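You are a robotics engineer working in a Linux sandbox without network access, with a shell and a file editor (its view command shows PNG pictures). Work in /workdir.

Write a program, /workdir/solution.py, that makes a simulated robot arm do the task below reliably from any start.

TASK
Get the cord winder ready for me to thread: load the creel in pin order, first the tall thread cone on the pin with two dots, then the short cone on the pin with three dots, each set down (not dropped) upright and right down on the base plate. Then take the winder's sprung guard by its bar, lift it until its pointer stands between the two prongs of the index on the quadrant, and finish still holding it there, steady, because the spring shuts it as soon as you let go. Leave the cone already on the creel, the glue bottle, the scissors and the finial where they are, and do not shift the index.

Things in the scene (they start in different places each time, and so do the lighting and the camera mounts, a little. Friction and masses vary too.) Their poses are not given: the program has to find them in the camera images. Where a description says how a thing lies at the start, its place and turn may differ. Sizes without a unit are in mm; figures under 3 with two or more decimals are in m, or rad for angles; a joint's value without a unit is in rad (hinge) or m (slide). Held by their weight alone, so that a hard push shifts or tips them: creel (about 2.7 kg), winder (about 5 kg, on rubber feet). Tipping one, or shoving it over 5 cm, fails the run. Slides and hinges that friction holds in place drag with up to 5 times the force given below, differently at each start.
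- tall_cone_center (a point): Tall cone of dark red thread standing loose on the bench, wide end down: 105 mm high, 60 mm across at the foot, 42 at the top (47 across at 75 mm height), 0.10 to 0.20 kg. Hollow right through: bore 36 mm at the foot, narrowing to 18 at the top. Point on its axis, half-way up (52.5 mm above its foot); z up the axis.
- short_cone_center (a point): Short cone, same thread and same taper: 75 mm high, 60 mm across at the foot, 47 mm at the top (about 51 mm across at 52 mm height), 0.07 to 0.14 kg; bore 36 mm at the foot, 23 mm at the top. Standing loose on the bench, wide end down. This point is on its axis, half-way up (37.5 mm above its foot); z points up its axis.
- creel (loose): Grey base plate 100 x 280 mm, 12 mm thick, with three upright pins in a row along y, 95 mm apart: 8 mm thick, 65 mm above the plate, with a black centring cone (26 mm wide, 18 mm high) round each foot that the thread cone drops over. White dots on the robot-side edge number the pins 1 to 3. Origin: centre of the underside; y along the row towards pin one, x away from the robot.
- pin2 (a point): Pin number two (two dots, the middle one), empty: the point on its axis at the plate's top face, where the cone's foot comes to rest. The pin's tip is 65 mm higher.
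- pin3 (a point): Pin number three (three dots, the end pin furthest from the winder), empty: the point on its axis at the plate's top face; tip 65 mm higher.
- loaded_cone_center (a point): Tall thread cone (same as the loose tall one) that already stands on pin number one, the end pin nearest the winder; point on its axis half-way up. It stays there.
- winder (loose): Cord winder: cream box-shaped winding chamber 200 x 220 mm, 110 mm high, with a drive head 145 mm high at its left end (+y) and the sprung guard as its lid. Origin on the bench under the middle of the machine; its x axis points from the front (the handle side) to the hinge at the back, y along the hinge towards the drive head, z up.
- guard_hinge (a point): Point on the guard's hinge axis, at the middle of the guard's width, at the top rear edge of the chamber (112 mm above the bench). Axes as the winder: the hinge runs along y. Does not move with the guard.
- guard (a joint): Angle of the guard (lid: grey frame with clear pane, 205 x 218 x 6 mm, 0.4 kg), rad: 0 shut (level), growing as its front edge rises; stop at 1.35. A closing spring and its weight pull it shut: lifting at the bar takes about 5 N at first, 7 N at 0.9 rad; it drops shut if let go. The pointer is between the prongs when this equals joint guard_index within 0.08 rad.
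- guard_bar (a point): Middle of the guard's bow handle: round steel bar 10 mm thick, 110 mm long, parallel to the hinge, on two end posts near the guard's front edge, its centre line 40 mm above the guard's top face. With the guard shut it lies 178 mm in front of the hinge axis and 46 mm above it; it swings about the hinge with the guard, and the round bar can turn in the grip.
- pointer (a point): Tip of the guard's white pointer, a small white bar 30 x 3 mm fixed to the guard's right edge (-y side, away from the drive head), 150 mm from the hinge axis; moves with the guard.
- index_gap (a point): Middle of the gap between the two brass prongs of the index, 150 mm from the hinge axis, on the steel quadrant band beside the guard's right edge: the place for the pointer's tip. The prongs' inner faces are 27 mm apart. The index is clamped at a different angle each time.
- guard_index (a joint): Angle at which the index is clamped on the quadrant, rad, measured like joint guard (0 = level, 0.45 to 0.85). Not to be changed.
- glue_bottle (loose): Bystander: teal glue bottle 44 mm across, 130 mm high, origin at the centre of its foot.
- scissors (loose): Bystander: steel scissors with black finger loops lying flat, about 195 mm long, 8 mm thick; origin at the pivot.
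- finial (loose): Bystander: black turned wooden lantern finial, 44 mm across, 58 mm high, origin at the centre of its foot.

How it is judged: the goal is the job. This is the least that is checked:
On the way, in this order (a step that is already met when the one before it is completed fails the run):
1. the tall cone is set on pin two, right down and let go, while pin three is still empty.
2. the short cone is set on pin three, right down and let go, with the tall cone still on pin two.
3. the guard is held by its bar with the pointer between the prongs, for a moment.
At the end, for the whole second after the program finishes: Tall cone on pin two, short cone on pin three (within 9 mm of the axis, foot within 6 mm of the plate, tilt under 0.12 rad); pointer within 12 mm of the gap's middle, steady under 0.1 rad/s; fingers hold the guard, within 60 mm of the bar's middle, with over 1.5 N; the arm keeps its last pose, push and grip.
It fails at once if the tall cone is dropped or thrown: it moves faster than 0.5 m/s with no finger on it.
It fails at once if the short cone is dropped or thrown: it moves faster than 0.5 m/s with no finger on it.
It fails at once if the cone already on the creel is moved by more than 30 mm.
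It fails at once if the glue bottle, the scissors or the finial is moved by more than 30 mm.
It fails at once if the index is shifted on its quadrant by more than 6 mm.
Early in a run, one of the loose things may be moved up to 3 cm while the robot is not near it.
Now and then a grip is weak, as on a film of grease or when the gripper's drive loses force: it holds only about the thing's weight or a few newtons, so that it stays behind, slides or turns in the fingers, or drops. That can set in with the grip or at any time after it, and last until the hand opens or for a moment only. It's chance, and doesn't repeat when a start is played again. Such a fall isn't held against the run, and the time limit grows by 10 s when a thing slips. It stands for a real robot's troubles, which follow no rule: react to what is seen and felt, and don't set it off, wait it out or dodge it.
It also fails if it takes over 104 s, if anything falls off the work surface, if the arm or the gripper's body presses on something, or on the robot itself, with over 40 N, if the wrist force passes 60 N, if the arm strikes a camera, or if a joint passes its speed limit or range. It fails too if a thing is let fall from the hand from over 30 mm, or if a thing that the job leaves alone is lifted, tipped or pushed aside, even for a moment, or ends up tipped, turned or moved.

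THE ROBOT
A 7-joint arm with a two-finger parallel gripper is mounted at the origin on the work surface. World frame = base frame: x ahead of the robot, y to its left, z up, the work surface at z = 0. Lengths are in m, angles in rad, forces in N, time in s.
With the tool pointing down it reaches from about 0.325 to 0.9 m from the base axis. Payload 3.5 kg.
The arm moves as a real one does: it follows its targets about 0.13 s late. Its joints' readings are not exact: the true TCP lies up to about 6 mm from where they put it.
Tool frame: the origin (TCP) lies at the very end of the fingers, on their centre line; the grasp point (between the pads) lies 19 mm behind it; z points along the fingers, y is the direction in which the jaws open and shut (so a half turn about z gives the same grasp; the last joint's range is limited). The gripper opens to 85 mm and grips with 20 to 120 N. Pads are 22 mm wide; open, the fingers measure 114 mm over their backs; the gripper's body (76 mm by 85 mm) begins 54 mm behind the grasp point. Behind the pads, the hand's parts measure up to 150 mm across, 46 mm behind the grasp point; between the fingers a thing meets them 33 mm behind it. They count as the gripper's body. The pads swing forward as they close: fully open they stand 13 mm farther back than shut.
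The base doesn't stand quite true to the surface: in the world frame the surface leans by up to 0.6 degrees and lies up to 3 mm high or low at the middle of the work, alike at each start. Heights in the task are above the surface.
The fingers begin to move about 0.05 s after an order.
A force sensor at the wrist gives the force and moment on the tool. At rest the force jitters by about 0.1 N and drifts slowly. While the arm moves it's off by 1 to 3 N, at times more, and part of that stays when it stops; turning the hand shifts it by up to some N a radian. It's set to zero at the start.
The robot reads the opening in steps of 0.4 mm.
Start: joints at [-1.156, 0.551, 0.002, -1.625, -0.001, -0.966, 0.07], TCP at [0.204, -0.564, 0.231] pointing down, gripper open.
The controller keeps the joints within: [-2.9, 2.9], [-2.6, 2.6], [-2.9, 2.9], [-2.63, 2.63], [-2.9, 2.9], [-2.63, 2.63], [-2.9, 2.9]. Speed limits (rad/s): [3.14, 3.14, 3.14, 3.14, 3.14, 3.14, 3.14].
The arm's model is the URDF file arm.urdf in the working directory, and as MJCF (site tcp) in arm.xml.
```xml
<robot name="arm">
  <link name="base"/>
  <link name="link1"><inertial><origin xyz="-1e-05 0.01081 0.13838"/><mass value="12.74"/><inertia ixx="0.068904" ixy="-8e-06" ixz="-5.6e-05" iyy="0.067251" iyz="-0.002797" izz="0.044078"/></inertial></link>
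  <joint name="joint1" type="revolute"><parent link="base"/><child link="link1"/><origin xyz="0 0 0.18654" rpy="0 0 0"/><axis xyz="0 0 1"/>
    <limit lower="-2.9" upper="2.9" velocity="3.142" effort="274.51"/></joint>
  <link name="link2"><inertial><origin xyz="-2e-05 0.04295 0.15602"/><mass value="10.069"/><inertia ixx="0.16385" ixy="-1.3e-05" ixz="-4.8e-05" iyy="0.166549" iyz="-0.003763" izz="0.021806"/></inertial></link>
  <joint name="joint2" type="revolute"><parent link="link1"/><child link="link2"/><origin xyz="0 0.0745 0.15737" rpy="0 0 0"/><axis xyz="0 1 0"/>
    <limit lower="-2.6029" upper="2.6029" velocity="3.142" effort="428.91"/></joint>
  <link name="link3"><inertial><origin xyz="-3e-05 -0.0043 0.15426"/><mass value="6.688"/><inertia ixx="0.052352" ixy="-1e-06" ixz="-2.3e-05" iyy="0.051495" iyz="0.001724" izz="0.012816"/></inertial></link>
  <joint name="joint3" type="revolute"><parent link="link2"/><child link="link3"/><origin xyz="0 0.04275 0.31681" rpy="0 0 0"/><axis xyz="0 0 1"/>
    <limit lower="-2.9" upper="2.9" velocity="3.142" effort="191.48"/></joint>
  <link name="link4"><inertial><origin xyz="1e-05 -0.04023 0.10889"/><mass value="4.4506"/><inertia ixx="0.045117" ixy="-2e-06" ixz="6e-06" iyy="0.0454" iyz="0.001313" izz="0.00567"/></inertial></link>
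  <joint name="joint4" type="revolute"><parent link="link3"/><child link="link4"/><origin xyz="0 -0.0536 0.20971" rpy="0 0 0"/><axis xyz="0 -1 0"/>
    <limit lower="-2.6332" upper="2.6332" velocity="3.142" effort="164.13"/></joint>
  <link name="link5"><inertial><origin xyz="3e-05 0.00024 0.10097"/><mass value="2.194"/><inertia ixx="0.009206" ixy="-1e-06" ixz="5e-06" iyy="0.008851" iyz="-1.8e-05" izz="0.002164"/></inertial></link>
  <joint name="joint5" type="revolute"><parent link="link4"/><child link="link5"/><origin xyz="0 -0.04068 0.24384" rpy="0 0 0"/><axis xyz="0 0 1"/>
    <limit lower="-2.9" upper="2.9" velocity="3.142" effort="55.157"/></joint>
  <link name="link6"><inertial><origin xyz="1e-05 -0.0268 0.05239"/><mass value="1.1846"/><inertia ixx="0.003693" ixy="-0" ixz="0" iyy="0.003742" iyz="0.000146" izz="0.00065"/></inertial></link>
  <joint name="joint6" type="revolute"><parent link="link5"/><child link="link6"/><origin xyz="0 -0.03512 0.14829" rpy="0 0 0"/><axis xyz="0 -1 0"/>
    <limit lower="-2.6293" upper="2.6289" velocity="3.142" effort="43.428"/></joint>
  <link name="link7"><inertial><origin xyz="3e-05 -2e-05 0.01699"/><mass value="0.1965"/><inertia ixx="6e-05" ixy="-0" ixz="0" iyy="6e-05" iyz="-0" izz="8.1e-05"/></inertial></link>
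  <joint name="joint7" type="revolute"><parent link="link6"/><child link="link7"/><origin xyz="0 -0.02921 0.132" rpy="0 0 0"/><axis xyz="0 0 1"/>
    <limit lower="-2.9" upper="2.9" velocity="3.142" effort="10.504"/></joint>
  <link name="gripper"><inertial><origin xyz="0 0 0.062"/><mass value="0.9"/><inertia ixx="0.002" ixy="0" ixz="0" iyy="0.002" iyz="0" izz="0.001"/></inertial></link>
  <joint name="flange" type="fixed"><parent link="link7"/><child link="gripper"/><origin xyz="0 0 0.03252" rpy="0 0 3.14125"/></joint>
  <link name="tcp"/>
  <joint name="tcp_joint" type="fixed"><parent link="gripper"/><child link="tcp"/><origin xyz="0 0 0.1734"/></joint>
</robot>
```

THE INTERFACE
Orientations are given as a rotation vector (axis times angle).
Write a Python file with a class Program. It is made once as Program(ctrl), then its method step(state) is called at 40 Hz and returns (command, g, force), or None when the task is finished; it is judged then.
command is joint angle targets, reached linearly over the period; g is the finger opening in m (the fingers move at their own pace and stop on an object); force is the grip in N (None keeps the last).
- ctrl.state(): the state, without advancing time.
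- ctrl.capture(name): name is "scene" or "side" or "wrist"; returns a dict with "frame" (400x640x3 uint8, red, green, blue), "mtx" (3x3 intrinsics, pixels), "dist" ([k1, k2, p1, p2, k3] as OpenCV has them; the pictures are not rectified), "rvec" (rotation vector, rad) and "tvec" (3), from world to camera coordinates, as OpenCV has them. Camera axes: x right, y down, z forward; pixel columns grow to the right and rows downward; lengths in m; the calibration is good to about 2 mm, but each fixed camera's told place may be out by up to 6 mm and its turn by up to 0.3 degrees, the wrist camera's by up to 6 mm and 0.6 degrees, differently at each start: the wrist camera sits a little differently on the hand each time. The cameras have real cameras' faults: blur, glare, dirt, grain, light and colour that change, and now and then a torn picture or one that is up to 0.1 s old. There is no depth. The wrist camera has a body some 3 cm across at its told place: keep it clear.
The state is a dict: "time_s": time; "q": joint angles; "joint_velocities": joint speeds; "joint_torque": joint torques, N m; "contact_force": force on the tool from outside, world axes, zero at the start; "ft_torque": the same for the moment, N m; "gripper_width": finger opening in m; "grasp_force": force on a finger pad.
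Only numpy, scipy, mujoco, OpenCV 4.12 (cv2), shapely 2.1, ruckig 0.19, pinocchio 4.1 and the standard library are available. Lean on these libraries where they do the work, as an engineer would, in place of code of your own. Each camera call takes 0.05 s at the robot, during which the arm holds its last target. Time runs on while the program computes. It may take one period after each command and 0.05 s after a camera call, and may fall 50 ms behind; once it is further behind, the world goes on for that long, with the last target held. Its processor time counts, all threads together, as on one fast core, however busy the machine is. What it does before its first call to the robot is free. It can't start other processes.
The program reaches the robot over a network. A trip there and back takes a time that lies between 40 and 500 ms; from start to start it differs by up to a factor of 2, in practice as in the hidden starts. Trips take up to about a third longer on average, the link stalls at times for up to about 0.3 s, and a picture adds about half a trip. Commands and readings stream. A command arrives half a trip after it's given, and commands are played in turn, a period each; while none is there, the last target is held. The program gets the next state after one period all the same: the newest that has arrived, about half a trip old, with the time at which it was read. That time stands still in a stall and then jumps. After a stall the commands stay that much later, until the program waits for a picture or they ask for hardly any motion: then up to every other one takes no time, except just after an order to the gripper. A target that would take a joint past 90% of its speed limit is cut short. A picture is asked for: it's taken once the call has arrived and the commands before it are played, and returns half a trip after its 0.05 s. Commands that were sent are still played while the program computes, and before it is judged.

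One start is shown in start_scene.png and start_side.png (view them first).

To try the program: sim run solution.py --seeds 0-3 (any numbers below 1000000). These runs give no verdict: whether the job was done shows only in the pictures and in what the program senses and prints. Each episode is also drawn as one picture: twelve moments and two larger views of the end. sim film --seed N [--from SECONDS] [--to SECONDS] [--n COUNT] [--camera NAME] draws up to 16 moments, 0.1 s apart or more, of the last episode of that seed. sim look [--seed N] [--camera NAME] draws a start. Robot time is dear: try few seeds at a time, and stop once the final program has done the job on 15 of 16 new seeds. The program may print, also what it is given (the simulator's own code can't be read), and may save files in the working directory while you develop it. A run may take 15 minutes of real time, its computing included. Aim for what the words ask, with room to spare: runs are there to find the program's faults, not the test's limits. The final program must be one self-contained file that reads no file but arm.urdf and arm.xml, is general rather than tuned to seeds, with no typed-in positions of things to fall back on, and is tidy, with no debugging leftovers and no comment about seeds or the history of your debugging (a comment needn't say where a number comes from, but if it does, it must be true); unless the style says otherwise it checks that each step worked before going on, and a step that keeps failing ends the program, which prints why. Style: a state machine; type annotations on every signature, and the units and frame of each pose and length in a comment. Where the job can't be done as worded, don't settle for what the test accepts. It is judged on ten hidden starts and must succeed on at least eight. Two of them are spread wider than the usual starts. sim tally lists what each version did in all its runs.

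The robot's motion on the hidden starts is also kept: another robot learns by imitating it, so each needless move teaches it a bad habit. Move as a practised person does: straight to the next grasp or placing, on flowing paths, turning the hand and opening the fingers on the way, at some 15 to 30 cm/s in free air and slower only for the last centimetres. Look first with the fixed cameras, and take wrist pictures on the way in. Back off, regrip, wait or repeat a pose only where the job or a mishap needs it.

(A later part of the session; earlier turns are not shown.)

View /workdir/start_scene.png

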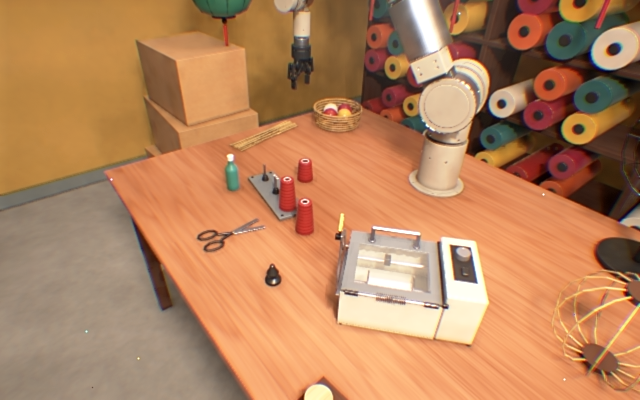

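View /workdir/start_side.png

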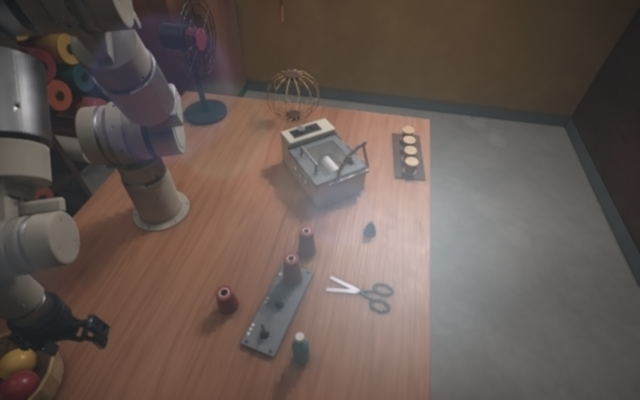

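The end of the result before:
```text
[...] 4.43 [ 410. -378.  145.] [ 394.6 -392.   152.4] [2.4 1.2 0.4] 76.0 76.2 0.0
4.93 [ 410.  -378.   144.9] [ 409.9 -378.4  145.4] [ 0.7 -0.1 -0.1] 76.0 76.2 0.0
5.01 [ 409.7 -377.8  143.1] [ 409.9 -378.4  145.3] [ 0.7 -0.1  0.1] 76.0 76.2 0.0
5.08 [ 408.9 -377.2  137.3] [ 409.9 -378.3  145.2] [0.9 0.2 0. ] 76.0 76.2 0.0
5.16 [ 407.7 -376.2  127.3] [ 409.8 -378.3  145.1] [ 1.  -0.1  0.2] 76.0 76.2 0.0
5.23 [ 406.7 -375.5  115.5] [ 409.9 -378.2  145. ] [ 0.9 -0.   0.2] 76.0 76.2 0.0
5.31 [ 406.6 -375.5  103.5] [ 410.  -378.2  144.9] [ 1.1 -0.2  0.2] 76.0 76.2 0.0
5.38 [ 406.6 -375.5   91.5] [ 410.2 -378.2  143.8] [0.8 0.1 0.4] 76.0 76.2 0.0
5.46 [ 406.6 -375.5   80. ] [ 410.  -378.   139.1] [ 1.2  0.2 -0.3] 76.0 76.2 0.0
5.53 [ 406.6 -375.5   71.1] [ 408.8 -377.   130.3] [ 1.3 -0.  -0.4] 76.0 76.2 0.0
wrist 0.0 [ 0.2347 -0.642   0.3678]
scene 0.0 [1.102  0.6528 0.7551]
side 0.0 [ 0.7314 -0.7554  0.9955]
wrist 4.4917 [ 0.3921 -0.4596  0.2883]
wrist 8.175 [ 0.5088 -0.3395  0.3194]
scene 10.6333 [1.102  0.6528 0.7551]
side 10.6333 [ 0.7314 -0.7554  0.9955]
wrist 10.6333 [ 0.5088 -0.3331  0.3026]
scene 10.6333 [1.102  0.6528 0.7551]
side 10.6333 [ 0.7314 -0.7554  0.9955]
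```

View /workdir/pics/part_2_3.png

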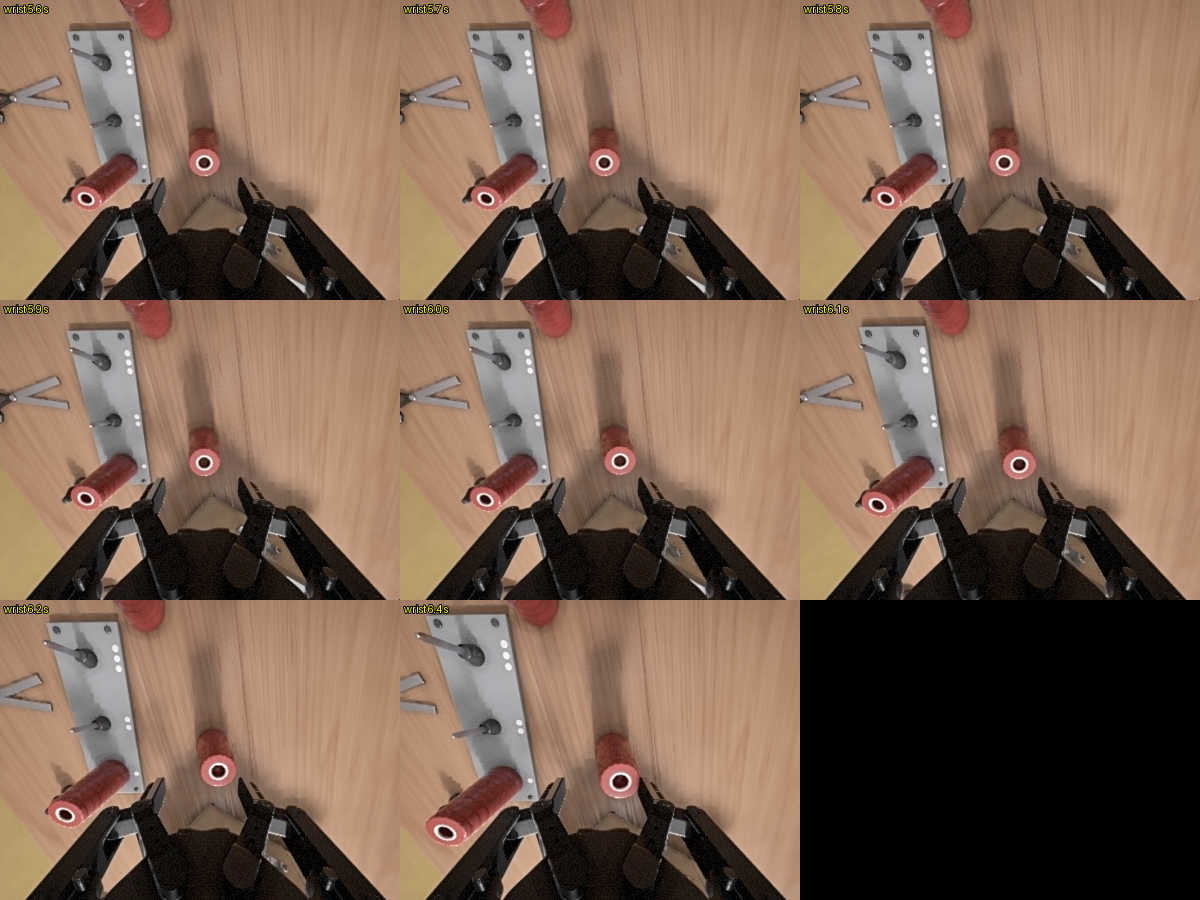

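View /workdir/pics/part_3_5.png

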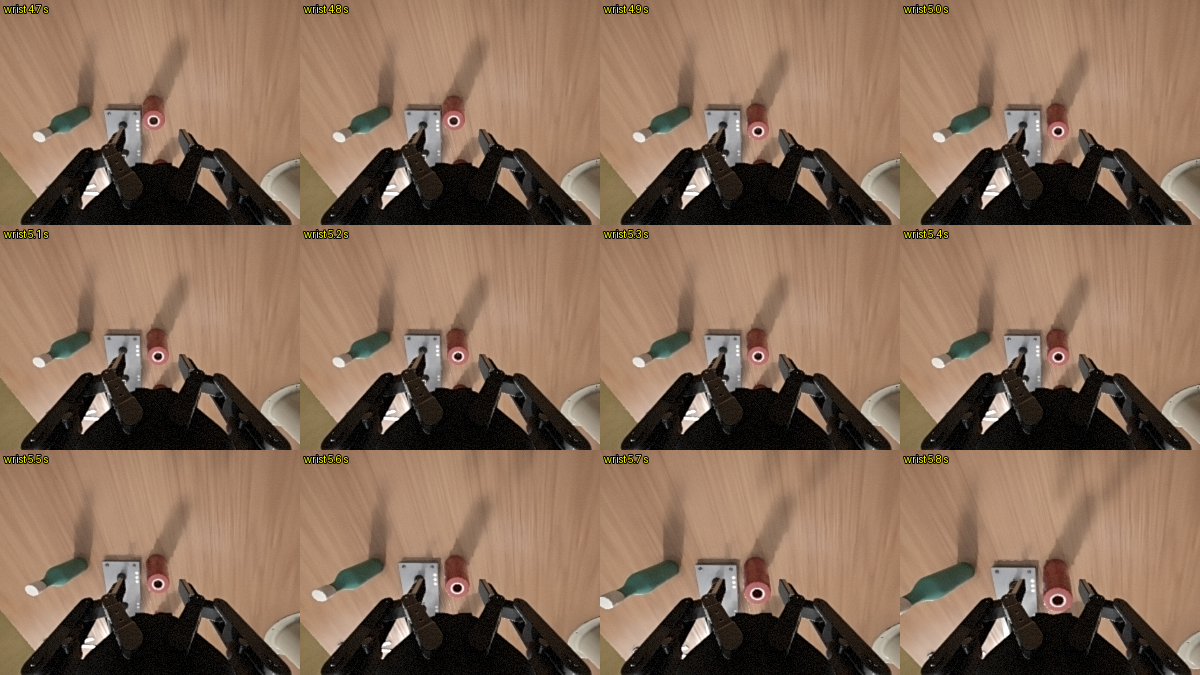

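```bash
cd /workdir; cat > dev/t7.py <<'E'
import sys;sys.path.insert(0,'dev')
from show import *
from t1 import draw
def views(n,k):
    log,sh=load(n);mount=arm.tool(log[0][0]['q']).inverse()@told_camera(sh[0][1])
    s=sh[k]
    if s[0]!='wrist': return View(s[1])
    tool=told_camera(s[1])@mount.inverse();v=View(s[1],tool@Pose(mount.p+s[4],mount.r));v.hand=tool,hand_boxes(s[2]['gripper_width']);return v
def scene(n,k):
    log,sh=load(n);S=find_scene([View(sh[1][1]),View(sh[2][1])])
    for t,p in zip(S.things(),sh[k][3].values()): t.pose=Pose(*p)
    return S
if __name__=='__main__':
    import time
    n,k=sys.argv[1],int(sys.argv[2]);V=[views(n,k+i) for i in range(3)];S=scene(n,k);C=TALL if load(n)[1][k][6]==2 else SHORT
    t=time.time();p,s=find_fallen(V[:2],V[2],S,C);print(p.p,p.r[:,2],s,time.time()-t,[evidence([v],C.edges,p,.003)[1] for v in V])
    f,s=refound(V[2],C.edges,p,FINE_FALLEN);print(f.p,f.r[:,2],s)
    cv2.imwrite('pics/z1.png',np.hstack([draw(v,[(C.edges,q)],p.p,120,120,4) for v,q in zip(V+V[2:],(p,p,p,f))])[...,::-1])
E
export OMP_NUM_THREADS=1 OPENBLAS_NUM_THREADS=1; cp data/r5.pkl data/r5fall.pkl; python dev/t7.py 5fall 5
```

View /workdir/pics/z1.png

```text
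   survey 0.71 0.56 [[0.82, 0.86], [0.71, 0.41]] [ 0.41  -0.378  0.   ] [ 0.434 -0.168  0.   ] [ 0.527 -0.257  0.   ] [0.564 0.225 0.   ] 0.91
[ 0.464 -0.281  0.026] [-0.962  0.258 -0.085] 0.6065756678581238 0.37877845764160156 [0.025892870500683784, 0.2945657968521118, 0.3024727404117584]
[ 0.464 -0.282  0.024] [-0.976  0.191 -0.099] 0.7263157894736842
```

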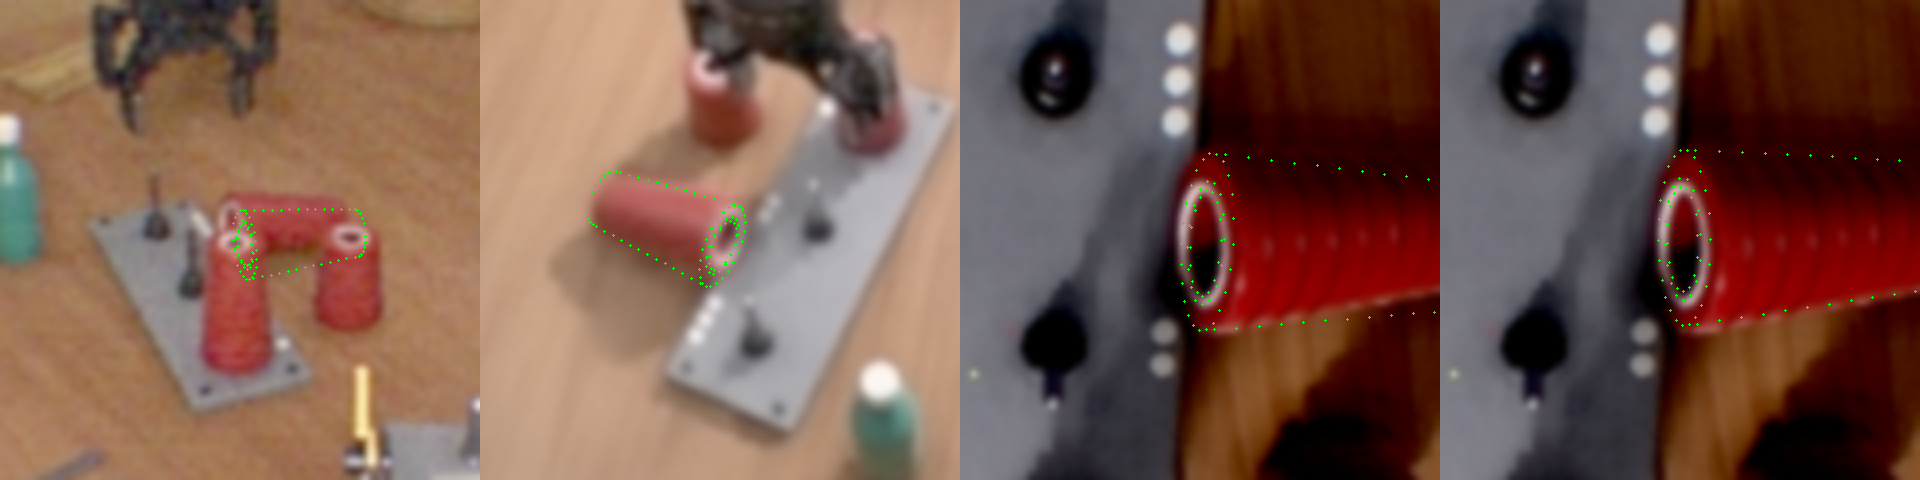

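```bash
cd /workdir; cat > dev/lift.py <<'E'
import sys;sys.path.insert(0,'dev')
from show import *
for n in sys.argv[1:]:
    log,sh=load(n);W=Pose(*sh[-1][3]['winder']);print(n)
    L=[(st,r) for st,r in log if r[1]==0 and st['gripper_width']<.012];f0=L[0][0]['contact_force']
    for st,r in L[::7]:
        b=W.to_local(arm.tool(st['q']).p+UP*PAD_BACK)-HINGE;ph=np.arctan2(b[2],-b[0]);f=(st['contact_force']-f0)@W.r
        print(f"  {st['time_s']:.2f} ang {ph-.253:.3f} dr {(np.hypot(b[0],b[2])-.18385)*1e3:.1f} dy {b[1]*1e3:.1f} Frad {f@[-np.cos(ph),0,np.sin(ph)]:.1f} Ftan {f@[np.sin(ph),0,np.cos(ph)]:.1f} Fy {f[1]:.1f}")
E
python dev/lift.py 7 2 4
```

```text
7
  24.75 ang 0.002 dr -1.0 dy 0.2 Frad 0.0 Ftan 0.0 Fy 0.0
  24.94 ang 0.003 dr -1.3 dy 0.2 Frad 2.0 Ftan 1.1 Fy -1.6
  25.10 ang 0.003 dr -1.3 dy 0.2 Frad 1.1 Ftan 1.4 Fy -1.3
  25.31 ang 0.004 dr -1.3 dy 0.2 Frad -2.2 Ftan 0.1 Fy -1.8
  25.48 ang 0.047 dr -1.2 dy 0.2 Frad -7.2 Ftan -5.9 Fy -1.7
  25.65 ang 0.160 dr -1.1 dy 0.0 Frad -6.8 Ftan -6.0 Fy -0.8
  25.83 ang 0.283 dr -0.8 dy -0.1 Frad -9.7 Ftan -8.5 Fy -0.7
  26.01 ang 0.400 dr -0.4 dy -0.3 Frad -11.0 Ftan -9.3 Fy -2.7
  26.17 ang 0.485 dr -0.1 dy -0.5 Frad -8.6 Ftan -9.2 Fy -3.3
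  26.34 ang 0.537 dr 0.2 dy -0.6 Frad -9.6 Ftan -8.5 Fy -2.9
  26.93 ang 0.546 dr 0.3 dy -0.6 Frad -10.4 Ftan -8.9 Fy -3.8
2
  26.35 ang 0.006 dr -1.9 dy 0.2 Frad 0.0 Ftan 0.0 Fy 0.0
  26.37 ang 0.005 dr -1.8 dy 0.2 Frad -2.8 Ftan -0.2 Fy -1.0
  26.68 ang 0.006 dr -1.8 dy 0.2 Frad -4.0 Ftan -0.6 Fy 0.3
  26.88 ang 0.006 dr -1.8 dy 0.2 Frad -4.7 Ftan -1.0 Fy 0.0
  27.05 ang 0.037 dr -1.6 dy 0.2 Frad -11.2 Ftan -7.3 Fy 0.3
  27.22 ang 0.142 dr -1.4 dy 0.1 Frad -12.5 Ftan -8.9 Fy -0.4
  27.40 ang 0.269 dr -1.1 dy -0.1 Frad -12.5 Ftan -8.3 Fy -0.1
  27.57 ang 0.381 dr -0.7 dy -0.2 Frad -12.4 Ftan -7.9 Fy -1.9
  27.74 ang 0.492 dr -0.1 dy -0.3 Frad -12.0 Ftan -7.8 Fy -1.2
  27.91 ang 0.574 dr 0.3 dy -0.4 Frad -9.3 Ftan -8.0 Fy -2.7
  28.10 ang 0.607 dr 0.4 dy -0.4 Frad -7.7 Ftan -8.2 Fy -3.6
  28.56 ang 0.615 dr 0.4 dy -0.4 Frad -5.7 Ftan -8.6 Fy -4.9
4
  24.89 ang 0.002 dr -0.5 dy 0.1 Frad 0.0 Ftan 0.0 Fy 0.0
  25.04 ang 0.002 dr -0.7 dy 0.1 Frad -1.0 Ftan 0.7 Fy 0.3
  25.23 ang 0.002 dr -0.7 dy 0.1 Frad -1.9 Ftan 0.8 Fy 0.4
  25.41 ang 0.002 dr -0.7 dy 0.1 Frad -2.3 Ftan 0.9 Fy 0.6
  25.58 ang 0.039 dr -0.6 dy 0.1 Frad -8.1 Ftan -6.8 Fy -2.5
  25.73 ang 0.118 dr -0.5 dy -0.1 Frad -8.7 Ftan -8.6 Fy -2.2
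  25.94 ang 0.258 dr -0.1 dy -0.4 Frad -7.1 Ftan -8.0 Fy -4.5
  26.10 ang 0.367 dr 0.3 dy -0.6 Frad -8.0 Ftan -7.6 Fy -5.0
  26.29 ang 0.487 dr 0.9 dy -0.9 Frad -8.5 Ftan -8.3 Fy -4.8
  26.43 ang 0.566 dr 1.3 dy -1.1 Frad -6.3 Ftan -7.3 Fy -6.1
  26.62 ang 0.673 dr 1.9 dy -1.4 Frad -5.1 Ftan -7.4 Fy -6.3
  27.25 ang 0.725 dr 2.1 dy -1.6 Frad -4.8 Ftan -8.0 Fy -6.4
  27.46 ang 0.725 dr 2.1 dy -1.6 Frad -4.8 Ftan -8.0 Fy -6.4
```

```bash
cd /workdir; cat > dev/ed.py <<'E'
class Ed:
    def __init__(s,f='/workdir/solution.py'): s.f=f;s.s=open(f).read()
    def r(s,a,b,n=1):
        assert s.s.count(a)>=1 and (n==0 or s.s.count(a)==n),(s.s.count(a),a);s.s=s.s.replace(a,b)
    def between(s,a,b,new):
        i=s.s.index(a);j=s.s.index(b,i);s.s=s.s[:i]+new+s.s[j:]
    def w(s): open(s.f,'w').write(s.s)
E
python - <<'E'
import sys;sys.path.insert(0,'dev');from ed import Ed
e=Ed()
e.r('''    """Kinematics of the TCP. Joint three is left alone, which fixes the elbow."""
    MOVING = [0, 1, 3, 4, 5, 6]
''','''    """Kinematics of the TCP. The spare freedom keeps joints three and five near zero."""
    CENTRED = np.array([0, 0, 1.0, 0, 0.5, 0, 0])
''')
e.r('''        for _ in range(8):
            now''','''        for i in range(8):
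            now''')
e.r('''            q[self.MOVING] += np.linalg.solve(jacobian[:, self.MOVING], error).clip(-0.4, 0.4)
''','''            inverse = np.linalg.pinv(jacobian)
            drift = -0.1 * self.CENTRED * q * (i == 0)
            q += (inverse @ (error - jacobian @ drift) + drift).clip(-0.4, 0.4)
''')
e.r("WRIST_BOXES = [((-50, -50, -330)","WRIST_BOXES = [((-50, -50, -400)")
e.r('''        return np.concatenate([t.balls for t in self.things(but)])''','''        return np.concatenate([PEDESTAL] + [t.balls for t in self.things(but)])''')
e.r('''# How far a thing's pose may be out''','''PEDESTAL = balls(np.concatenate(  # the robot's own base and shoulder, world frame
    [circle((0, 0, z), 150, 24)[:, 0] / MM for z in range(30, 480, 45)]), 20)

# How far a thing's pose may be out''')
e.r('''GRIP = 40.0                     # N
FIRM_GRIP = 80.0                # N, on a cone that slides or is held crosswise
''','''GRIP = 30.0                     # N
FIRM_GRIP = 60.0                # N, on a cone that is held crosswise
''')
e.r('''CONE_OPENING = 0.076            # m, on the way in
''','''HOVER = 0.006                   # m from that top up to the TCP for the last look
CONE_OPENING = 0.085            # m, on the way in
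''')
e.r("self.opening, self.grip = 0.085, GRIP      # the","self.opening, self.grip = CONE_OPENING, GRIP  # the")
e.between('    def bump_test','    def bar_lost','''    def bump_test(self) -> Test:
        """A test for a force that is neither there now nor just the sensor's offset."""
        rest = self.force
        return lambda: bool(min(np.linalg.norm(self.force - f) for f in (rest, 0.0)) > BUMP)

    def cone_lost(self) -> bool:
        return self.width < 2 * self.cone.top * MM - 0.004

''')
e.between('    def refit_held','    # ------------------------------------------------------------ moving','''    def refit_held(self, view: View) -> None:
        """Bring held up to date: how far the cone has slid, and how it sits between the pads."""
        tool, boxes = view.hand
        view.hand = tool, boxes[:-1]  # the cone does not hide itself
        slid = self.cone.slid(self.grip_width - self.width)
        shifted = slid > 0.004 or not self.loose.upright
        self.held = Pose(self.held.p - self.held.r[:, 2] * slid * shifted, self.held.r)
        self.grip_width = self.width
        doubt = (0.005, 0.005, 0.008, 0.1, 0.1, 0) if shifted else (0.005, 0.005, 0.002, 0.04, 0.04, 0)
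        guess = view.search(self.cone.edges, tool @ self.held, 0.018, 0.001, blur=1.0)
        pose, share = view.fit(self.cone.edges, guess, doubt, (8, 6, 4, 3, 2))
        print("   held", ((pose.p - (tool @ self.held).p) * 1e3).round(1), pose.r[:, 2].round(3), round(share, 2), round(slid, 4))  # DEV
        if share > 0.5:
            self.held = tool.inverse() @ pose
        view.hand = tool, self.boxes(self.width)

''')
e.r('''    def path_to(self, goal: Pose, opening: float) -> list[Pose]:
        """A clear way for the empty hand, whose fingers go to opening (m)."""
        start = self.target
        widest = self.opening if self.back_off else max(opening, self.opening)
        return transit(start, goal, hand_boxes(widest), self.scene.obstacles(),
                       -start.r[:, 2] * self.back_off)
''','''    def path_to(self, goal: Pose, opening: float) -> list[Pose]:
        """A clear way for the empty hand, whose fingers go to opening (m)."""
        start = self.target
        return transit(start, goal, hand_boxes(max(opening, self.opening)), self.scene.obstacles(),
                       -start.r[:, 2] * self.back_off)
''')
e.between('def transit(','def schedule(','''def transit(start: Pose, end: Pose, boxes: Sequence, obstacles: Array, leave: Array) -> list[Pose]:
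    """The lowest arch from start to end that keeps clear; it sets off along leave (m)."""
    ends = clearance([start, end], boxes, obstacles) - 0.004
    a, b = start.p + leave, end.p
    best: tuple[float, list[Pose]] | None = None
    for lift in (0.0, 0.02, 0.04, 0.06, 0.09, 0.12, 0.16, 0.2):
        top = max(a[2], b[2]) + lift
        corners = [np.r_[a[:2], top], np.r_[b[:2], top]] if lift else []
        if leave.any() and (not lift or np.linalg.norm(leave[:2]) > 0.005):
            corners.insert(0, a)
        path = curve(start, corners, end, (np.linalg.norm(leave), 0.0))
        away = np.array([[np.linalg.norm((t.p - e.p)[:2]) for e in (start, end)] for t in path[::2]])
        wanted = np.minimum((ends + 0.3 * away).min(1), 0.03)
        slack = float((clearance(path[::2], boxes, obstacles) - wanted).min())
        if best is None or slack > best[0]:
            best = slack, path
        if slack >= 0:
            break
    return best[1]


''')
e.r("corners = [backed(grasp, d).p for d in (depth + 0.02, depth)]","corners = [backed(grasp, depth + d).p for d in (HOVER, -HOVER)]")
e.r('''            landed = yield from self.wait(0.55, lambda: self.force[2] - rest > TOUCH or self.cone_lost())
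            if self.cone_lost():
                return None
            if landed:
''','''            yield from self.wait(0.6, lambda: landed() or self.cone_lost())
            if self.cone_lost():
                return None
            if landed():
''')
e.r('''        corners = [seat.p + UP * d for d in (straight + 0.01, straight)]
''','''
        def landed() -> bool:
            near = self.tool.p[2] < seat.p[2] + 0.004
            return self.force[2] - rest > (TOUCH if near else 2 * TOUCH)

        corners = [seat.p + UP * d for d in (straight + 0.01, straight)]
''')
e.r('''                                   NEAR_SPEED, 0.02, lambda: self.force[2] - rest > 2 * TOUCH
                                   or self.cone_lost())''','''                                   NEAR_SPEED, 0.02, lambda: landed() or self.cone_lost())''')
e.r("np.arange(0.0015, 0.012, 0.003)","np.arange(0.0012, 0.012, 0.003)")
e.r('''            way = curve(self.target, [backed(grasp, 0.15).p], grasp)
            return np.inf if room < 0.002 else self.effort(way) - 200 * min(room, 0.02)
''','''            if room < 0.002:
                return np.inf
            hover = backed(grasp, SLANT_HOVER)
            way = self.path_to(hover, CONE_OPENING) + curve(hover, [], grasp)
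            return self.effort(way) - 200 * min(room, 0.02)
''')
e.r("backed(grasp, 0.04), backed(grasp, 0.08)]","backed(grasp, 0.04), backed(grasp, SLANT_HOVER)]")
e.r("CONE_OPENING = 0.085 ","SLANT_HOVER = 0.08              # m short of the grasp for the last look at a lying cone\nCONE_OPENING = 0.085 ")
e.r('''                way = curve(start, [start.p + UP * 0.12, seat.p + UP * 0.12], seat, (0.04, 0.04))
                if room > 0.025 and self.effort(way) < 3.5:
                    return foot, seat
''','''                above = Pose(seat.p + UP * STAND_HOVER, seat.r)
                if room > 0.025 and self.effort(self.carry_path(above) + curve(above, [], seat)) < 3.5:
                    return foot, above
''')
e.r('''"""A free spot (m) near the hand and the tool pose that stands the held cone there."""''','''"""A free spot (m) near the hand and a tool pose that holds the cone upright over it."""''')
e.r("CONE_OPENING = 0.085 ","STAND_HOVER = 0.06              # m above the bench at which that cone is turned upright\nCONE_OPENING = 0.085 ")
e.r('''        foot, seat = self.standing_place()
        if not (yield from self.carry_to(Pose(seat.p + UP * 0.06, seat.r))):''','''        foot, above = self.standing_place()
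        if not (yield from self.carry_to(above)):''')
e.r('''        path = transit(self.target, goal, self.boxes(self.width),
                       self.scene.obstacles(but=self.loose), UP * 0.03)
        bumped = self.bump_test()
        arrived = yield from self.follow(path, trouble=lambda: self.cone_lost() or bumped())''','''        bumped = self.bump_test()
        arrived = yield from self.follow(self.carry_path(goal),
                                         trouble=lambda: self.cone_lost() or bumped())''')
e.r('''    def reach(self, goal''','''    def carry_path(self, goal: Pose) -> list[Pose]:
        """A clear way for the hand with the cone in it."""
        return transit(self.target, goal, self.boxes(self.width),
                       self.scene.obstacles(but=self.loose), UP * (0.03 if self.loose.upright else 0.08))

    def reach(self, goal''')
e.r('''        if not (yield from self.reach(backed(grasp, GRIP_DEPTH + 0.04), CONE_OPENING)):''','''        hover = backed(grasp, GRIP_DEPTH + HOVER if loose.upright else SLANT_HOVER)
        if not (yield from self.reach(hover, CONE_OPENING)):''')
e.r('''        if not (yield from self.close_fingers(grip, 2 * cone.top * MM - 0.003, 2 * cone.foot * MM)):''','''        if not (yield from self.close_fingers(grip, 2 * cone.top * MM + 0.002 * loose.upright,
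                                              2 * cone.foot * MM)):''')
e.between('''        yield from self.wait(0.4)
        pose, support''','''        print("   fallen"''','''        yield from self.settle()
        wrist = self.wrist_view()
        if self.loose.upright and wrist.shows(self.cone.edges, self.loose.pose) and self.loose.refit(wrist, 0.65):
            return Step.REACH_CONE  # it stayed behind
        views = self.fixed_views()
        for _ in range(10):  # a cone on its side may roll for a while
            yield self.order()
            before, views = views, self.fixed_views()
            if not any(map(red_moved, before, views)):
                break
        pose, support = find_fallen(views, self.wrist_view(), self.scene, self.cone)
''')
e.r("if support < 0.5:","if support < 0.35:")
e.r('''def find_fallen(''','''def red_moved(before: View, after: View) -> bool:
    """Whether something red has moved on the bench between two pictures of one fixed camera."""
    change = cv2.GaussianBlur(after.redness() - before.redness(), (0, 0), 1.5)
    pixels = np.float32(after.project(WORK_AREA + UP * 0.03))[None]
    print("   moved", np.sum(np.abs(cv2.remap(change, pixels, None, cv2.INTER_NEAREST)) > 0.45))  # DEV
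    return bool(np.sum(np.abs(cv2.remap(change, pixels, None, cv2.INTER_NEAREST)) > 0.45) > 8)


def find_fallen(''')
e.r("peaks_of(WORK_AREA, score, 2, 0.06)]","peaks_of(WORK_AREA, score, 3, 0.06)]")
e.r('''        if self.tool.p[2] < 0.14:
            yield from self.withdraw(0.16 - self.tool.p[2])
''','''        if self.target.p[2] < 0.14:
            yield from self.withdraw(0.16 - self.tool.p[2])
''')
e.w()
E
cat > dev/dry2.py <<'E'
# planning dry run for lying cones
import sys,pickle,time;sys.path.insert(0,'.')
import solution as S, numpy as np, io, contextlib
from solution import *
rng=np.random.default_rng(0);ok=0;N=0
S.refound=lambda v,m,p,*a:(p,1.)
S.Program.refit_held=lambda s,v:None
S.Program.check_neighbours=lambda *a:None
for i in range(12):
    d=pickle.load(open(f'data/s{i}.pkl','rb'))
    with contextlib.redirect_stdout(io.StringIO()): sc=find_scene([View(d['scene0']),View(d['side0'])])
    for k in range(5):
        class C:
            def state(s): return d['state']
            def capture(s,n): return d[n+'0']
        P=S.Program(C());P.scene=sc;cone=(TALL,SHORT)[k%2];P.jobs=[(cone,2)];P.wrist_view=lambda:None
        old=sc.cones[cone].pose
        while True:
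            m=old.p+(P.pin-old.p)*rng.uniform()+rng.normal(size=3)*.06;m[2]=0;h=rng.uniform(-np.pi,np.pi)
            sc.cones[cone].pose=cone.lying(m,h)
            if KDTree(sc.obstacles(but=P.loose)[:,:3]).query(P.loose.balls[:,:3])[0].min()>.012: break
        P.q=P.arm.track(curve(P.target,[],Pose(m+UP*.18,pointing_down(-1.6))),P.q)[-1]
        def run():
            yield from P.reach_cone();yield from P.grasp_cone();yield from P.stand_up();yield from P.reach_cone()
        g=run();st=dict(d['state'],q=P.q);qs=[];ts=[];res='ok';mc=1
        try:
          with contextlib.redirect_stdout(io.StringIO()):
            while True:
                P.state=st;t=time.time();r=next(g,None);ts.append(time.time()-t)
                if r is None: break
                qs.append(r[0]);f=np.zeros(3)
                if P.held is not None and (P.target@P.held).p[2]<.0 and (P.target@P.held).r[2,2]>.9: f[2]=5
                if len(qs)%4==0: mc=min(mc,clearance([P.target],P.boxes(st['gripper_width']),sc.obstacles(but=P.loose))[0])
                st=dict(st,q=r[0],time_s=len(qs)/40,gripper_width=r[1] if r[1]>0 else .05,grasp_force=r[2]*(r[1]==0),contact_force=f)
        except GiveUp as x: res=str(x)
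        qs=np.array(qs or [P.q,P.q,P.q]);N+=1;ok+=res=='ok'
        print(i,m.round(2),round(wrap(h-np.arctan2(m[1],m[0])),1),res,len(qs),'q3,q5',np.abs(qs[:,[2,4]]).max(0).round(1),'end',qs[-1,[2,4]].round(2),'v',(np.abs(np.diff(qs,axis=0)).max()*40).round(1),'clear',round(mc*1e3),'cpu',round(max(ts),1))
        sc.cones[cone].pose=old
print(ok,N)
E
export OMP_NUM_THREADS=1 OPENBLAS_NUM_THREADS=1; python dev/dry.py 0 1 2 3 4 5 6 7 8 9 10 11 | grep -E "ticks|Stop|Error"; python dev/dry2.py
```

```text
ticks 789 vmax [0.6  0.48 0.12 0.72 0.08 0.76 0.88] amax [2.4  2.08 0.8  3.04 0.48 2.56 1.92] slow [2.02 0.05 0.06 0.03 0.08 0.04 0.04 0.04 0.06 0.03]
ticks 698 vmax [0.52 0.44 0.12 0.76 0.08 0.68 1.  ] amax [2.24 2.08 0.8  3.04 0.64 2.4  3.36] slow [2.07 0.03 0.05 0.05 0.06 0.04 0.03 0.03 0.04]
ticks 734 vmax [0.56 0.44 0.16 0.76 0.12 0.76 1.04] amax [2.24 2.24 1.12 3.04 0.96 2.4  3.04] slow [2.04 0.04 0.04 0.03 0.05 0.04 0.08 0.04 0.05 0.03]
ticks 721 vmax [0.56 0.52 0.2  0.76 0.08 0.84 1.04] amax [2.4  2.4  1.28 3.04 0.64 2.72 2.56] slow [1.84 0.04 0.04 0.05 0.06 0.03 0.04 0.03 0.06]
ticks 716 vmax [0.56 0.44 0.12 0.76 0.08 0.72 1.  ] amax [2.4  2.24 0.96 3.04 0.64 2.4  2.24] slow [2.01 0.04 0.04 0.05 0.05 0.04 0.04 0.04 0.06 0.03]
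ticks 690 vmax [0.56 0.56 0.36 0.56 0.36 0.72 1.36] amax [2.24 2.24 2.4  2.08 2.56 2.56 5.76] slow [2.1  0.03 0.04 0.04 0.05 0.04 0.05 0.04 0.05 0.03]
ticks 731 vmax [0.6  0.48 0.16 0.8  0.08 0.76 0.96] amax [2.56 2.4  1.12 3.2  0.48 2.4  2.24] slow [2.06 0.04 0.04 0.04 0.06 0.03 0.03 0.04 0.06]
ticks 725 vmax [0.52 0.44 0.16 0.56 0.08 0.6  0.88] amax [2.4  1.76 0.96 2.24 0.48 2.08 3.04] slow [2.07 0.04 0.06 0.04 0.05 0.03 0.03 0.04 0.05]
ticks 707 vmax [0.6  0.56 0.16 0.68 0.08 0.8  0.92] amax [2.56 2.4  0.96 2.4  0.48 2.88 2.56] slow [1.79 0.04 0.05 0.05 0.08 0.05 0.05 0.04 0.05 0.03]
ticks 711 vmax [0.6  0.48 0.16 0.76 0.08 0.8  0.88] amax [2.4  2.4  1.12 3.2  0.48 2.56 2.24] slow [2.01 0.04 0.04 0.04 0.05 0.05 0.04 0.03 0.05 0.03]
ticks 716 vmax [0.52 0.48 0.16 0.76 0.16 0.76 0.84] amax [2.08 2.24 0.96 2.88 0.96 2.56 2.56] slow [2.   0.03 0.04 0.05 0.07 0.09 0.06 0.05 0.07 0.03]
ticks 714 vmax [0.6  0.6  0.2  0.36 0.12 0.72 1.16] amax [2.4  2.08 1.28 1.76 0.96 2.4  3.52] slow [2.   0.05 0.04 0.04 0.06 0.03 0.07 0.03 0.05]
0 [ 0.5  -0.02  0.  ] -0.4 ok 467 q3,q5 [1.2 0.8] end [-0.65  0.75] v 1.5 clear 4 cpu 0.1
0 [ 0.47 -0.31  0.  ] 1.3 ok 322 q3,q5 [0.8 0.9] end [-0.  0.] v 1.4 clear 28 cpu 0.2
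Traceback (most recent call last):
  File "/workdir/dev/dry2.py", line 37, in <module>
    print(i,m.round(2),round(wrap(h-np.arctan2(m[1],m[0])),1),res,len(qs),'q3,q5',np.abs(qs[:,[2,4]]).max(0).round(1),'end',qs[-1,[2,4]].round(2),'v',(np.abs(np.diff(qs,axis=0)).max()*40).round(1),'clear',round(mc*1e3),'cpu',round(max(ts),1))
                                                                                                                                                                                                                                       ~~~^^^^
ValueError: max() iterable argument is empty
```

```bash
cd /workdir; python - <<'E'
import sys;sys.path.insert(0,'dev');from ed import Ed
e=Ed()
e.r('''    """Kinematics of the TCP. The spare freedom keeps joints three and five near zero."""
    CENTRED = np.array([0, 0, 1.0, 0, 0.5, 0, 0])
''','''    """Kinematics of the TCP.

    The spare freedom ties joint three to joint five: both rest while the hand points down,
    and the elbow helps with a sideways lean, which keeps the wrist off its singularity.
    """
    TIE = np.array([0, 0, 1.0, 0, 1.0, 0, 0])
''')
e.r('''        for i in range(8):
            now''','''        for _ in range(8):
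            now''')
e.between("            inverse = np.linalg.pinv","        return None\n\n    def track","            q += np.linalg.solve(np.vstack([jacobian, self.TIE]), np.r_[error, 0]).clip(-0.4, 0.4)\n")
e.w()
e=Ed('dev/dry2.py');e.r("max(ts)","max(ts+[0])");e.r("rng=np","S.Arm.TIE[4]=float(sys.argv[1])\nrng=np");e.w()
E
export OMP_NUM_THREADS=1 OPENBLAS_NUM_THREADS=1; for c in 1 -1 -0.6 0; do python dev/dry2.py $c > data/d$c.txt & done; wait; tail -qn1 data/d1.txt data/d-1.txt data/d-0.6.txt data/d0.txt; cat data/d-1.txt | cut -c1-170
```

```text
2 60
20 60
18 60
10 60
0 [ 0.5  -0.02  0.  ] -0.4 there is no room to take hold of the fallen tall cone 3 q3,q5 [0. 0.] end [ 0. -0.] v 0.0 clear 1000 cpu 0
0 [ 0.47 -0.31  0.  ] 1.3 ok 314 q3,q5 [0.7 0.7] end [ 0. -0.] v 1.4 clear 28 cpu 0.1
0 [ 0.51 -0.1   0.  ] 1.1 there is no room to take hold of the fallen tall cone 3 q3,q5 [0. 0.] end [ 0. -0.] v 0.0 clear 1000 cpu 0
0 [ 0.42 -0.25  0.  ] -0.3 there is no room to stand the short cone up 98 q3,q5 [0.1 0.1] end [0.11 0.11] v 1.4 clear 41 cpu 0.1
0 [ 0.67 -0.01  0.  ] -0.7 there is no room to take hold of the fallen tall cone 3 q3,q5 [0. 0.] end [ 0. -0.] v 0.0 clear 1000 cpu 0
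1 [ 0.49 -0.33  0.  ] -2.2 ok 327 q3,q5 [0.8 0.8] end [ 0. -0.] v 1.5 clear 41 cpu 0.1
1 [0.51 0.03 0.  ] -1.3 ok 332 q3,q5 [0.4 0.4] end [ 0. -0.] v 1.5 clear -1 cpu 0.3
1 [ 0.64 -0.35  0.  ] 0.2 there is no room to take hold of the fallen tall cone 3 q3,q5 [0. 0.] end [ 0. -0.] v 0.0 clear 1000 cpu 0
1 [ 0.55 -0.03  0.  ] 1.5 there is no room to take hold of the fallen short cone 3 q3,q5 [0. 0.] end [ 0. -0.] v 0.0 clear 1000 cpu 0
1 [ 0.46 -0.22  0.  ] -1.0 ok 312 q3,q5 [0.5 0.5] end [ 0. -0.] v 1.5 clear 36 cpu 0.1
2 [ 0.5  -0.21  0.  ] 0.9 there is no room to take hold of the fallen tall cone 3 q3,q5 [0. 0.] end [ 0. -0.] v 0.0 clear 1000 cpu 0
2 [ 0.54 -0.09  0.  ] -1.8 there is no room to take hold of the fallen short cone 3 q3,q5 [0. 0.] end [ 0. -0.] v 0.0 clear 1000 cpu 0
2 [ 0.46 -0.05  0.  ] -1.0 there is no room to take hold of the fallen tall cone 3 q3,q5 [0. 0.] end [ 0. -0.] v 0.0 clear 1000 cpu 0
2 [ 0.5  -0.06  0.  ] 2.7 there is no room to take hold of the fallen short cone 3 q3,q5 [0. 0.] end [ 0. -0.] v 0.0 clear 1000 cpu 0
2 [ 0.51 -0.18  0.  ] -2.3 ok 306 q3,q5 [0.9 0.9] end [ 0. -0.] v 1.4 clear -6 cpu 0.1
3 [ 0.48 -0.16  0.  ] -1.9 the arm cannot reach [ 0.62  -0.03   0.111] 251 q3,q5 [0.5 0.5] end [-0.16 -0.17] v 1.4 clear -5 cpu 0.9
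3 [ 0.46 -0.09  0.  ] -0.3 there is no room to take hold of the fallen short cone 3 q3,q5 [0. 0.] end [ 0. -0.] v 0.0 clear 1000 cpu 0
3 [ 0.47 -0.19  0.  ] -2.5 there is no room to take hold of the fallen tall cone 3 q3,q5 [0. 0.] end [ 0. -0.] v 0.0 clear 1000 cpu 0
3 [ 0.36 -0.3   0.  ] 1.8 there is no room to stand the short cone up 104 q3,q5 [0.4 0.4] end [-0.45 -0.45] v 1.4 clear 15 cpu 0.1
3 [ 0.5  -0.21  0.  ] 1.8 there is no room to take hold of the fallen tall cone 3 q3,q5 [0. 0.] end [ 0. -0.] v 0.0 clear 1000 cpu 0
4 [ 0.54 -0.03  0.  ] 0.5 there is no room to take hold of the fallen tall cone 3 q3,q5 [0. 0.] end [ 0. -0.] v 0.0 clear 1000 cpu 0
4 [ 0.54 -0.29  0.  ] -1.0 ok 317 q3,q5 [1. 1.] end [ 0. -0.] v 1.4 clear 9 cpu 0.2
4 [ 0.53 -0.    0.  ] 3.0 there is no room to take hold of the fallen tall cone 3 q3,q5 [0. 0.] end [ 0. -0.] v 0.0 clear 1000 cpu 0
4 [ 0.51 -0.2   0.  ] -1.7 ok 300 q3,q5 [0.5 0.5] end [ 0. -0.] v 1.4 clear 24 cpu 0.2
4 [0.51 0.03 0.  ] 0.4 there is no room to take hold of the fallen tall cone 3 q3,q5 [0. 0.] end [ 0. -0.] v 0.0 clear 1000 cpu 0
5 [ 0.43 -0.51  0.  ] -1.2 ok 296 q3,q5 [0.7 0.7] end [ 0. -0.] v 1.4 clear 41 cpu 0.2
5 [ 0.62 -0.28  0.  ] 1.5 there is no room to take hold of the fallen short cone 3 q3,q5 [0. 0.] end [ 0. -0.] v 0.0 clear 1000 cpu 0
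5 [ 0.29 -0.4   0.  ] 0.0 there is no room to stand the tall cone up 96 q3,q5 [0.1 0.1] end [0.02 0.01] v 1.4 clear 41 cpu 0.1
5 [ 0.42 -0.19  0.  ] 1.1 there is no room to take hold of the fallen short cone 3 q3,q5 [0. 0.] end [ 0. -0.] v 0.0 clear 1000 cpu 0
5 [ 0.37 -0.31  0.  ] -3.1 there is no room to take hold of the fallen tall cone 3 q3,q5 [0. 0.] end [ 0. -0.] v 0.0 clear 1000 cpu 0
6 [0.49 0.03 0.  ] -0.1 there is no room to take hold of the fallen tall cone 3 q3,q5 [0. 0.] end [ 0. -0.] v 0.0 clear 1000 cpu 0
6 [ 0.61 -0.26  0.  ] -2.7 the arm cannot reach [ 0.56  -0.27   0.081] 245 q3,q5 [0.4 0.4] end [-0.21 -0.21] v 1.4 clear 22 cpu 0.1
6 [0.56 0.03 0.  ] 1.3 ok 294 q3,q5 [0.8 0.8] end [ 0. -0.] v 1.4 clear 2 cpu 0.1
6 [ 0.51 -0.17  0.  ] -1.6 ok 314 q3,q5 [0.5 0.5] end [ 0. -0.] v 1.5 clear 30 cpu 0.2
6 [ 0.55 -0.    0.  ] 2.3 ok 297 q3,q5 [0.7 0.7] end [ 0. -0.] v 1.5 clear 5 cpu 0.2
7 [ 0.71 -0.22  0.  ] -0.0 there is no room to take hold of the fallen tall cone 3 q3,q5 [0. 0.] end [ 0. -0.] v 0.0 clear 1000 cpu 0
7 [ 0.56 -0.25  0.  ] -1.1 there is no room to take hold of the fallen short cone 3 q3,q5 [0. 0.] end [ 0. -0.] v 0.0 clear 1000 cpu 0
7 [ 0.66 -0.26  0.  ] -0.4 ok 360 q3,q5 [0.8 0.8] end [ 0. -0.] v 1.4 clear -7 cpu 0.4
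7 [ 0.62 -0.24  0.  ] -1.0 there is no room to take hold of the fallen short cone 3 q3,q5 [0. 0.] end [ 0. -0.] v 0.0 clear 1000 cpu 0
7 [ 0.54 -0.32  0.  ] 0.0 the arm cannot reach [ 0.44  -0.21   0.111] 279 q3,q5 [0.7 0.7] end [0.62 0.62] v 1.5 clear 26 cpu 0.4
8 [ 0.38 -0.29  0.  ] -0.1 there is no room to stand the tall cone up 99 q3,q5 [0.1 0.1] end [0.05 0.05] v 1.4 clear 41 cpu 0.1
8 [ 0.46 -0.06  0.  ] 1.2 there is no room to stand the short cone up 96 q3,q5 [0.2 0.3] end [-0.25 -0.25] v 1.4 clear 17 cpu 0.1
8 [ 0.47 -0.14  0.  ] -0.6 ok 336 q3,q5 [0.8 0.8] end [ 0. -0.] v 1.5 clear -1 cpu 0.1
8 [ 0.31 -0.11  0.  ] 0.1 the arm cannot reach [ 0.23  -0.33   0.081] 288 q3,q5 [1. 1.] end [0.76 0.76] v 1.5 clear 39 cpu 0.7
8 [ 0.41 -0.18  0.  ] 2.3 there is no room to take hold of the fallen tall cone 3 q3,q5 [0. 0.] end [ 0. -0.] v 0.0 clear 1000 cpu 0
9 [0.52 0.01 0.  ] 2.0 ok 324 q3,q5 [0.5 0.5] end [ 0. -0.] v 1.4 clear 16 cpu 0.1
9 [ 0.55 -0.1   0.  ] 3.0 there is no room to take hold of the fallen short cone 3 q3,q5 [0. 0.] end [ 0. -0.] v 0.0 clear 1000 cpu 0
9 [ 0.51 -0.11  0.  ] -1.5 ok 313 q3,q5 [0.4 0.4] end [ 0. -0.] v 1.5 clear 6 cpu 0.1
9 [ 0.5 -0.2  0. ] 2.5 there is no room to take hold of the fallen short cone 3 q3,q5 [0. 0.] end [ 0. -0.] v 0.0 clear 1000 cpu 0
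9 [ 0.54 -0.    0.  ] 2.8 there is no room to take hold of the fallen tall cone 3 q3,q5 [0. 0.] end [ 0. -0.] v 0.0 clear 1000 cpu 0
10 [ 0.53 -0.24  0.  ] 0.5 ok 357 q3,q5 [0.9 0.9] end [ 0. -0.] v 1.5 clear 18 cpu 0.1
10 [ 0.41 -0.01  0.  ] 2.2 there is no room to take hold of the fallen short cone 3 q3,q5 [0. 0.] end [ 0. -0.] v 0.0 clear 1000 cpu 0
10 [ 0.5  -0.22  0.  ] 2.6 there is no room to take hold of the fallen tall cone 3 q3,q5 [0. 0.] end [ 0. -0.] v 0.0 clear 1000 cpu 0
10 [ 0.43 -0.1   0.  ] 1.7 there is no room to stand the short cone up 92 q3,q5 [0.4 0.4] end [-0.43 -0.43] v 1.4 clear 24 cpu 0.1
10 [ 0.5  -0.28  0.  ] 2.2 ok 306 q3,q5 [0.6 0.6] end [ 0. -0.] v 1.4 clear 31 cpu 0.1
11 [ 0.4  -0.45  0.  ] 1.8 ok 309 q3,q5 [0.5 0.5] end [ 0. -0.] v 1.4 clear 31 cpu 0.1
11 [ 0.37 -0.25  0.  ] 2.2 there is no room to take hold of the fallen short cone 3 q3,q5 [0. 0.] end [ 0. -0.] v 0.0 clear 1000 cpu 0
11 [ 0.34 -0.37  0.  ] 1.8 ok 310 q3,q5 [0.5 0.5] end [ 0. -0.] v 1.4 clear 0 cpu 0.1
11 [ 0.44 -0.03  0.  ] -0.5 there is no room to take hold of the fallen short cone 3 q3,q5 [0. 0.] end [ 0. -0.] v 0.0 clear 1000 cpu 0
11 [ 0.33 -0.31  0.  ] -2.1 ok 343 q3,q5 [0.8 0.8] end [ 0. -0.] v 1.5 clear 5 cpu 0.2
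20 60
```

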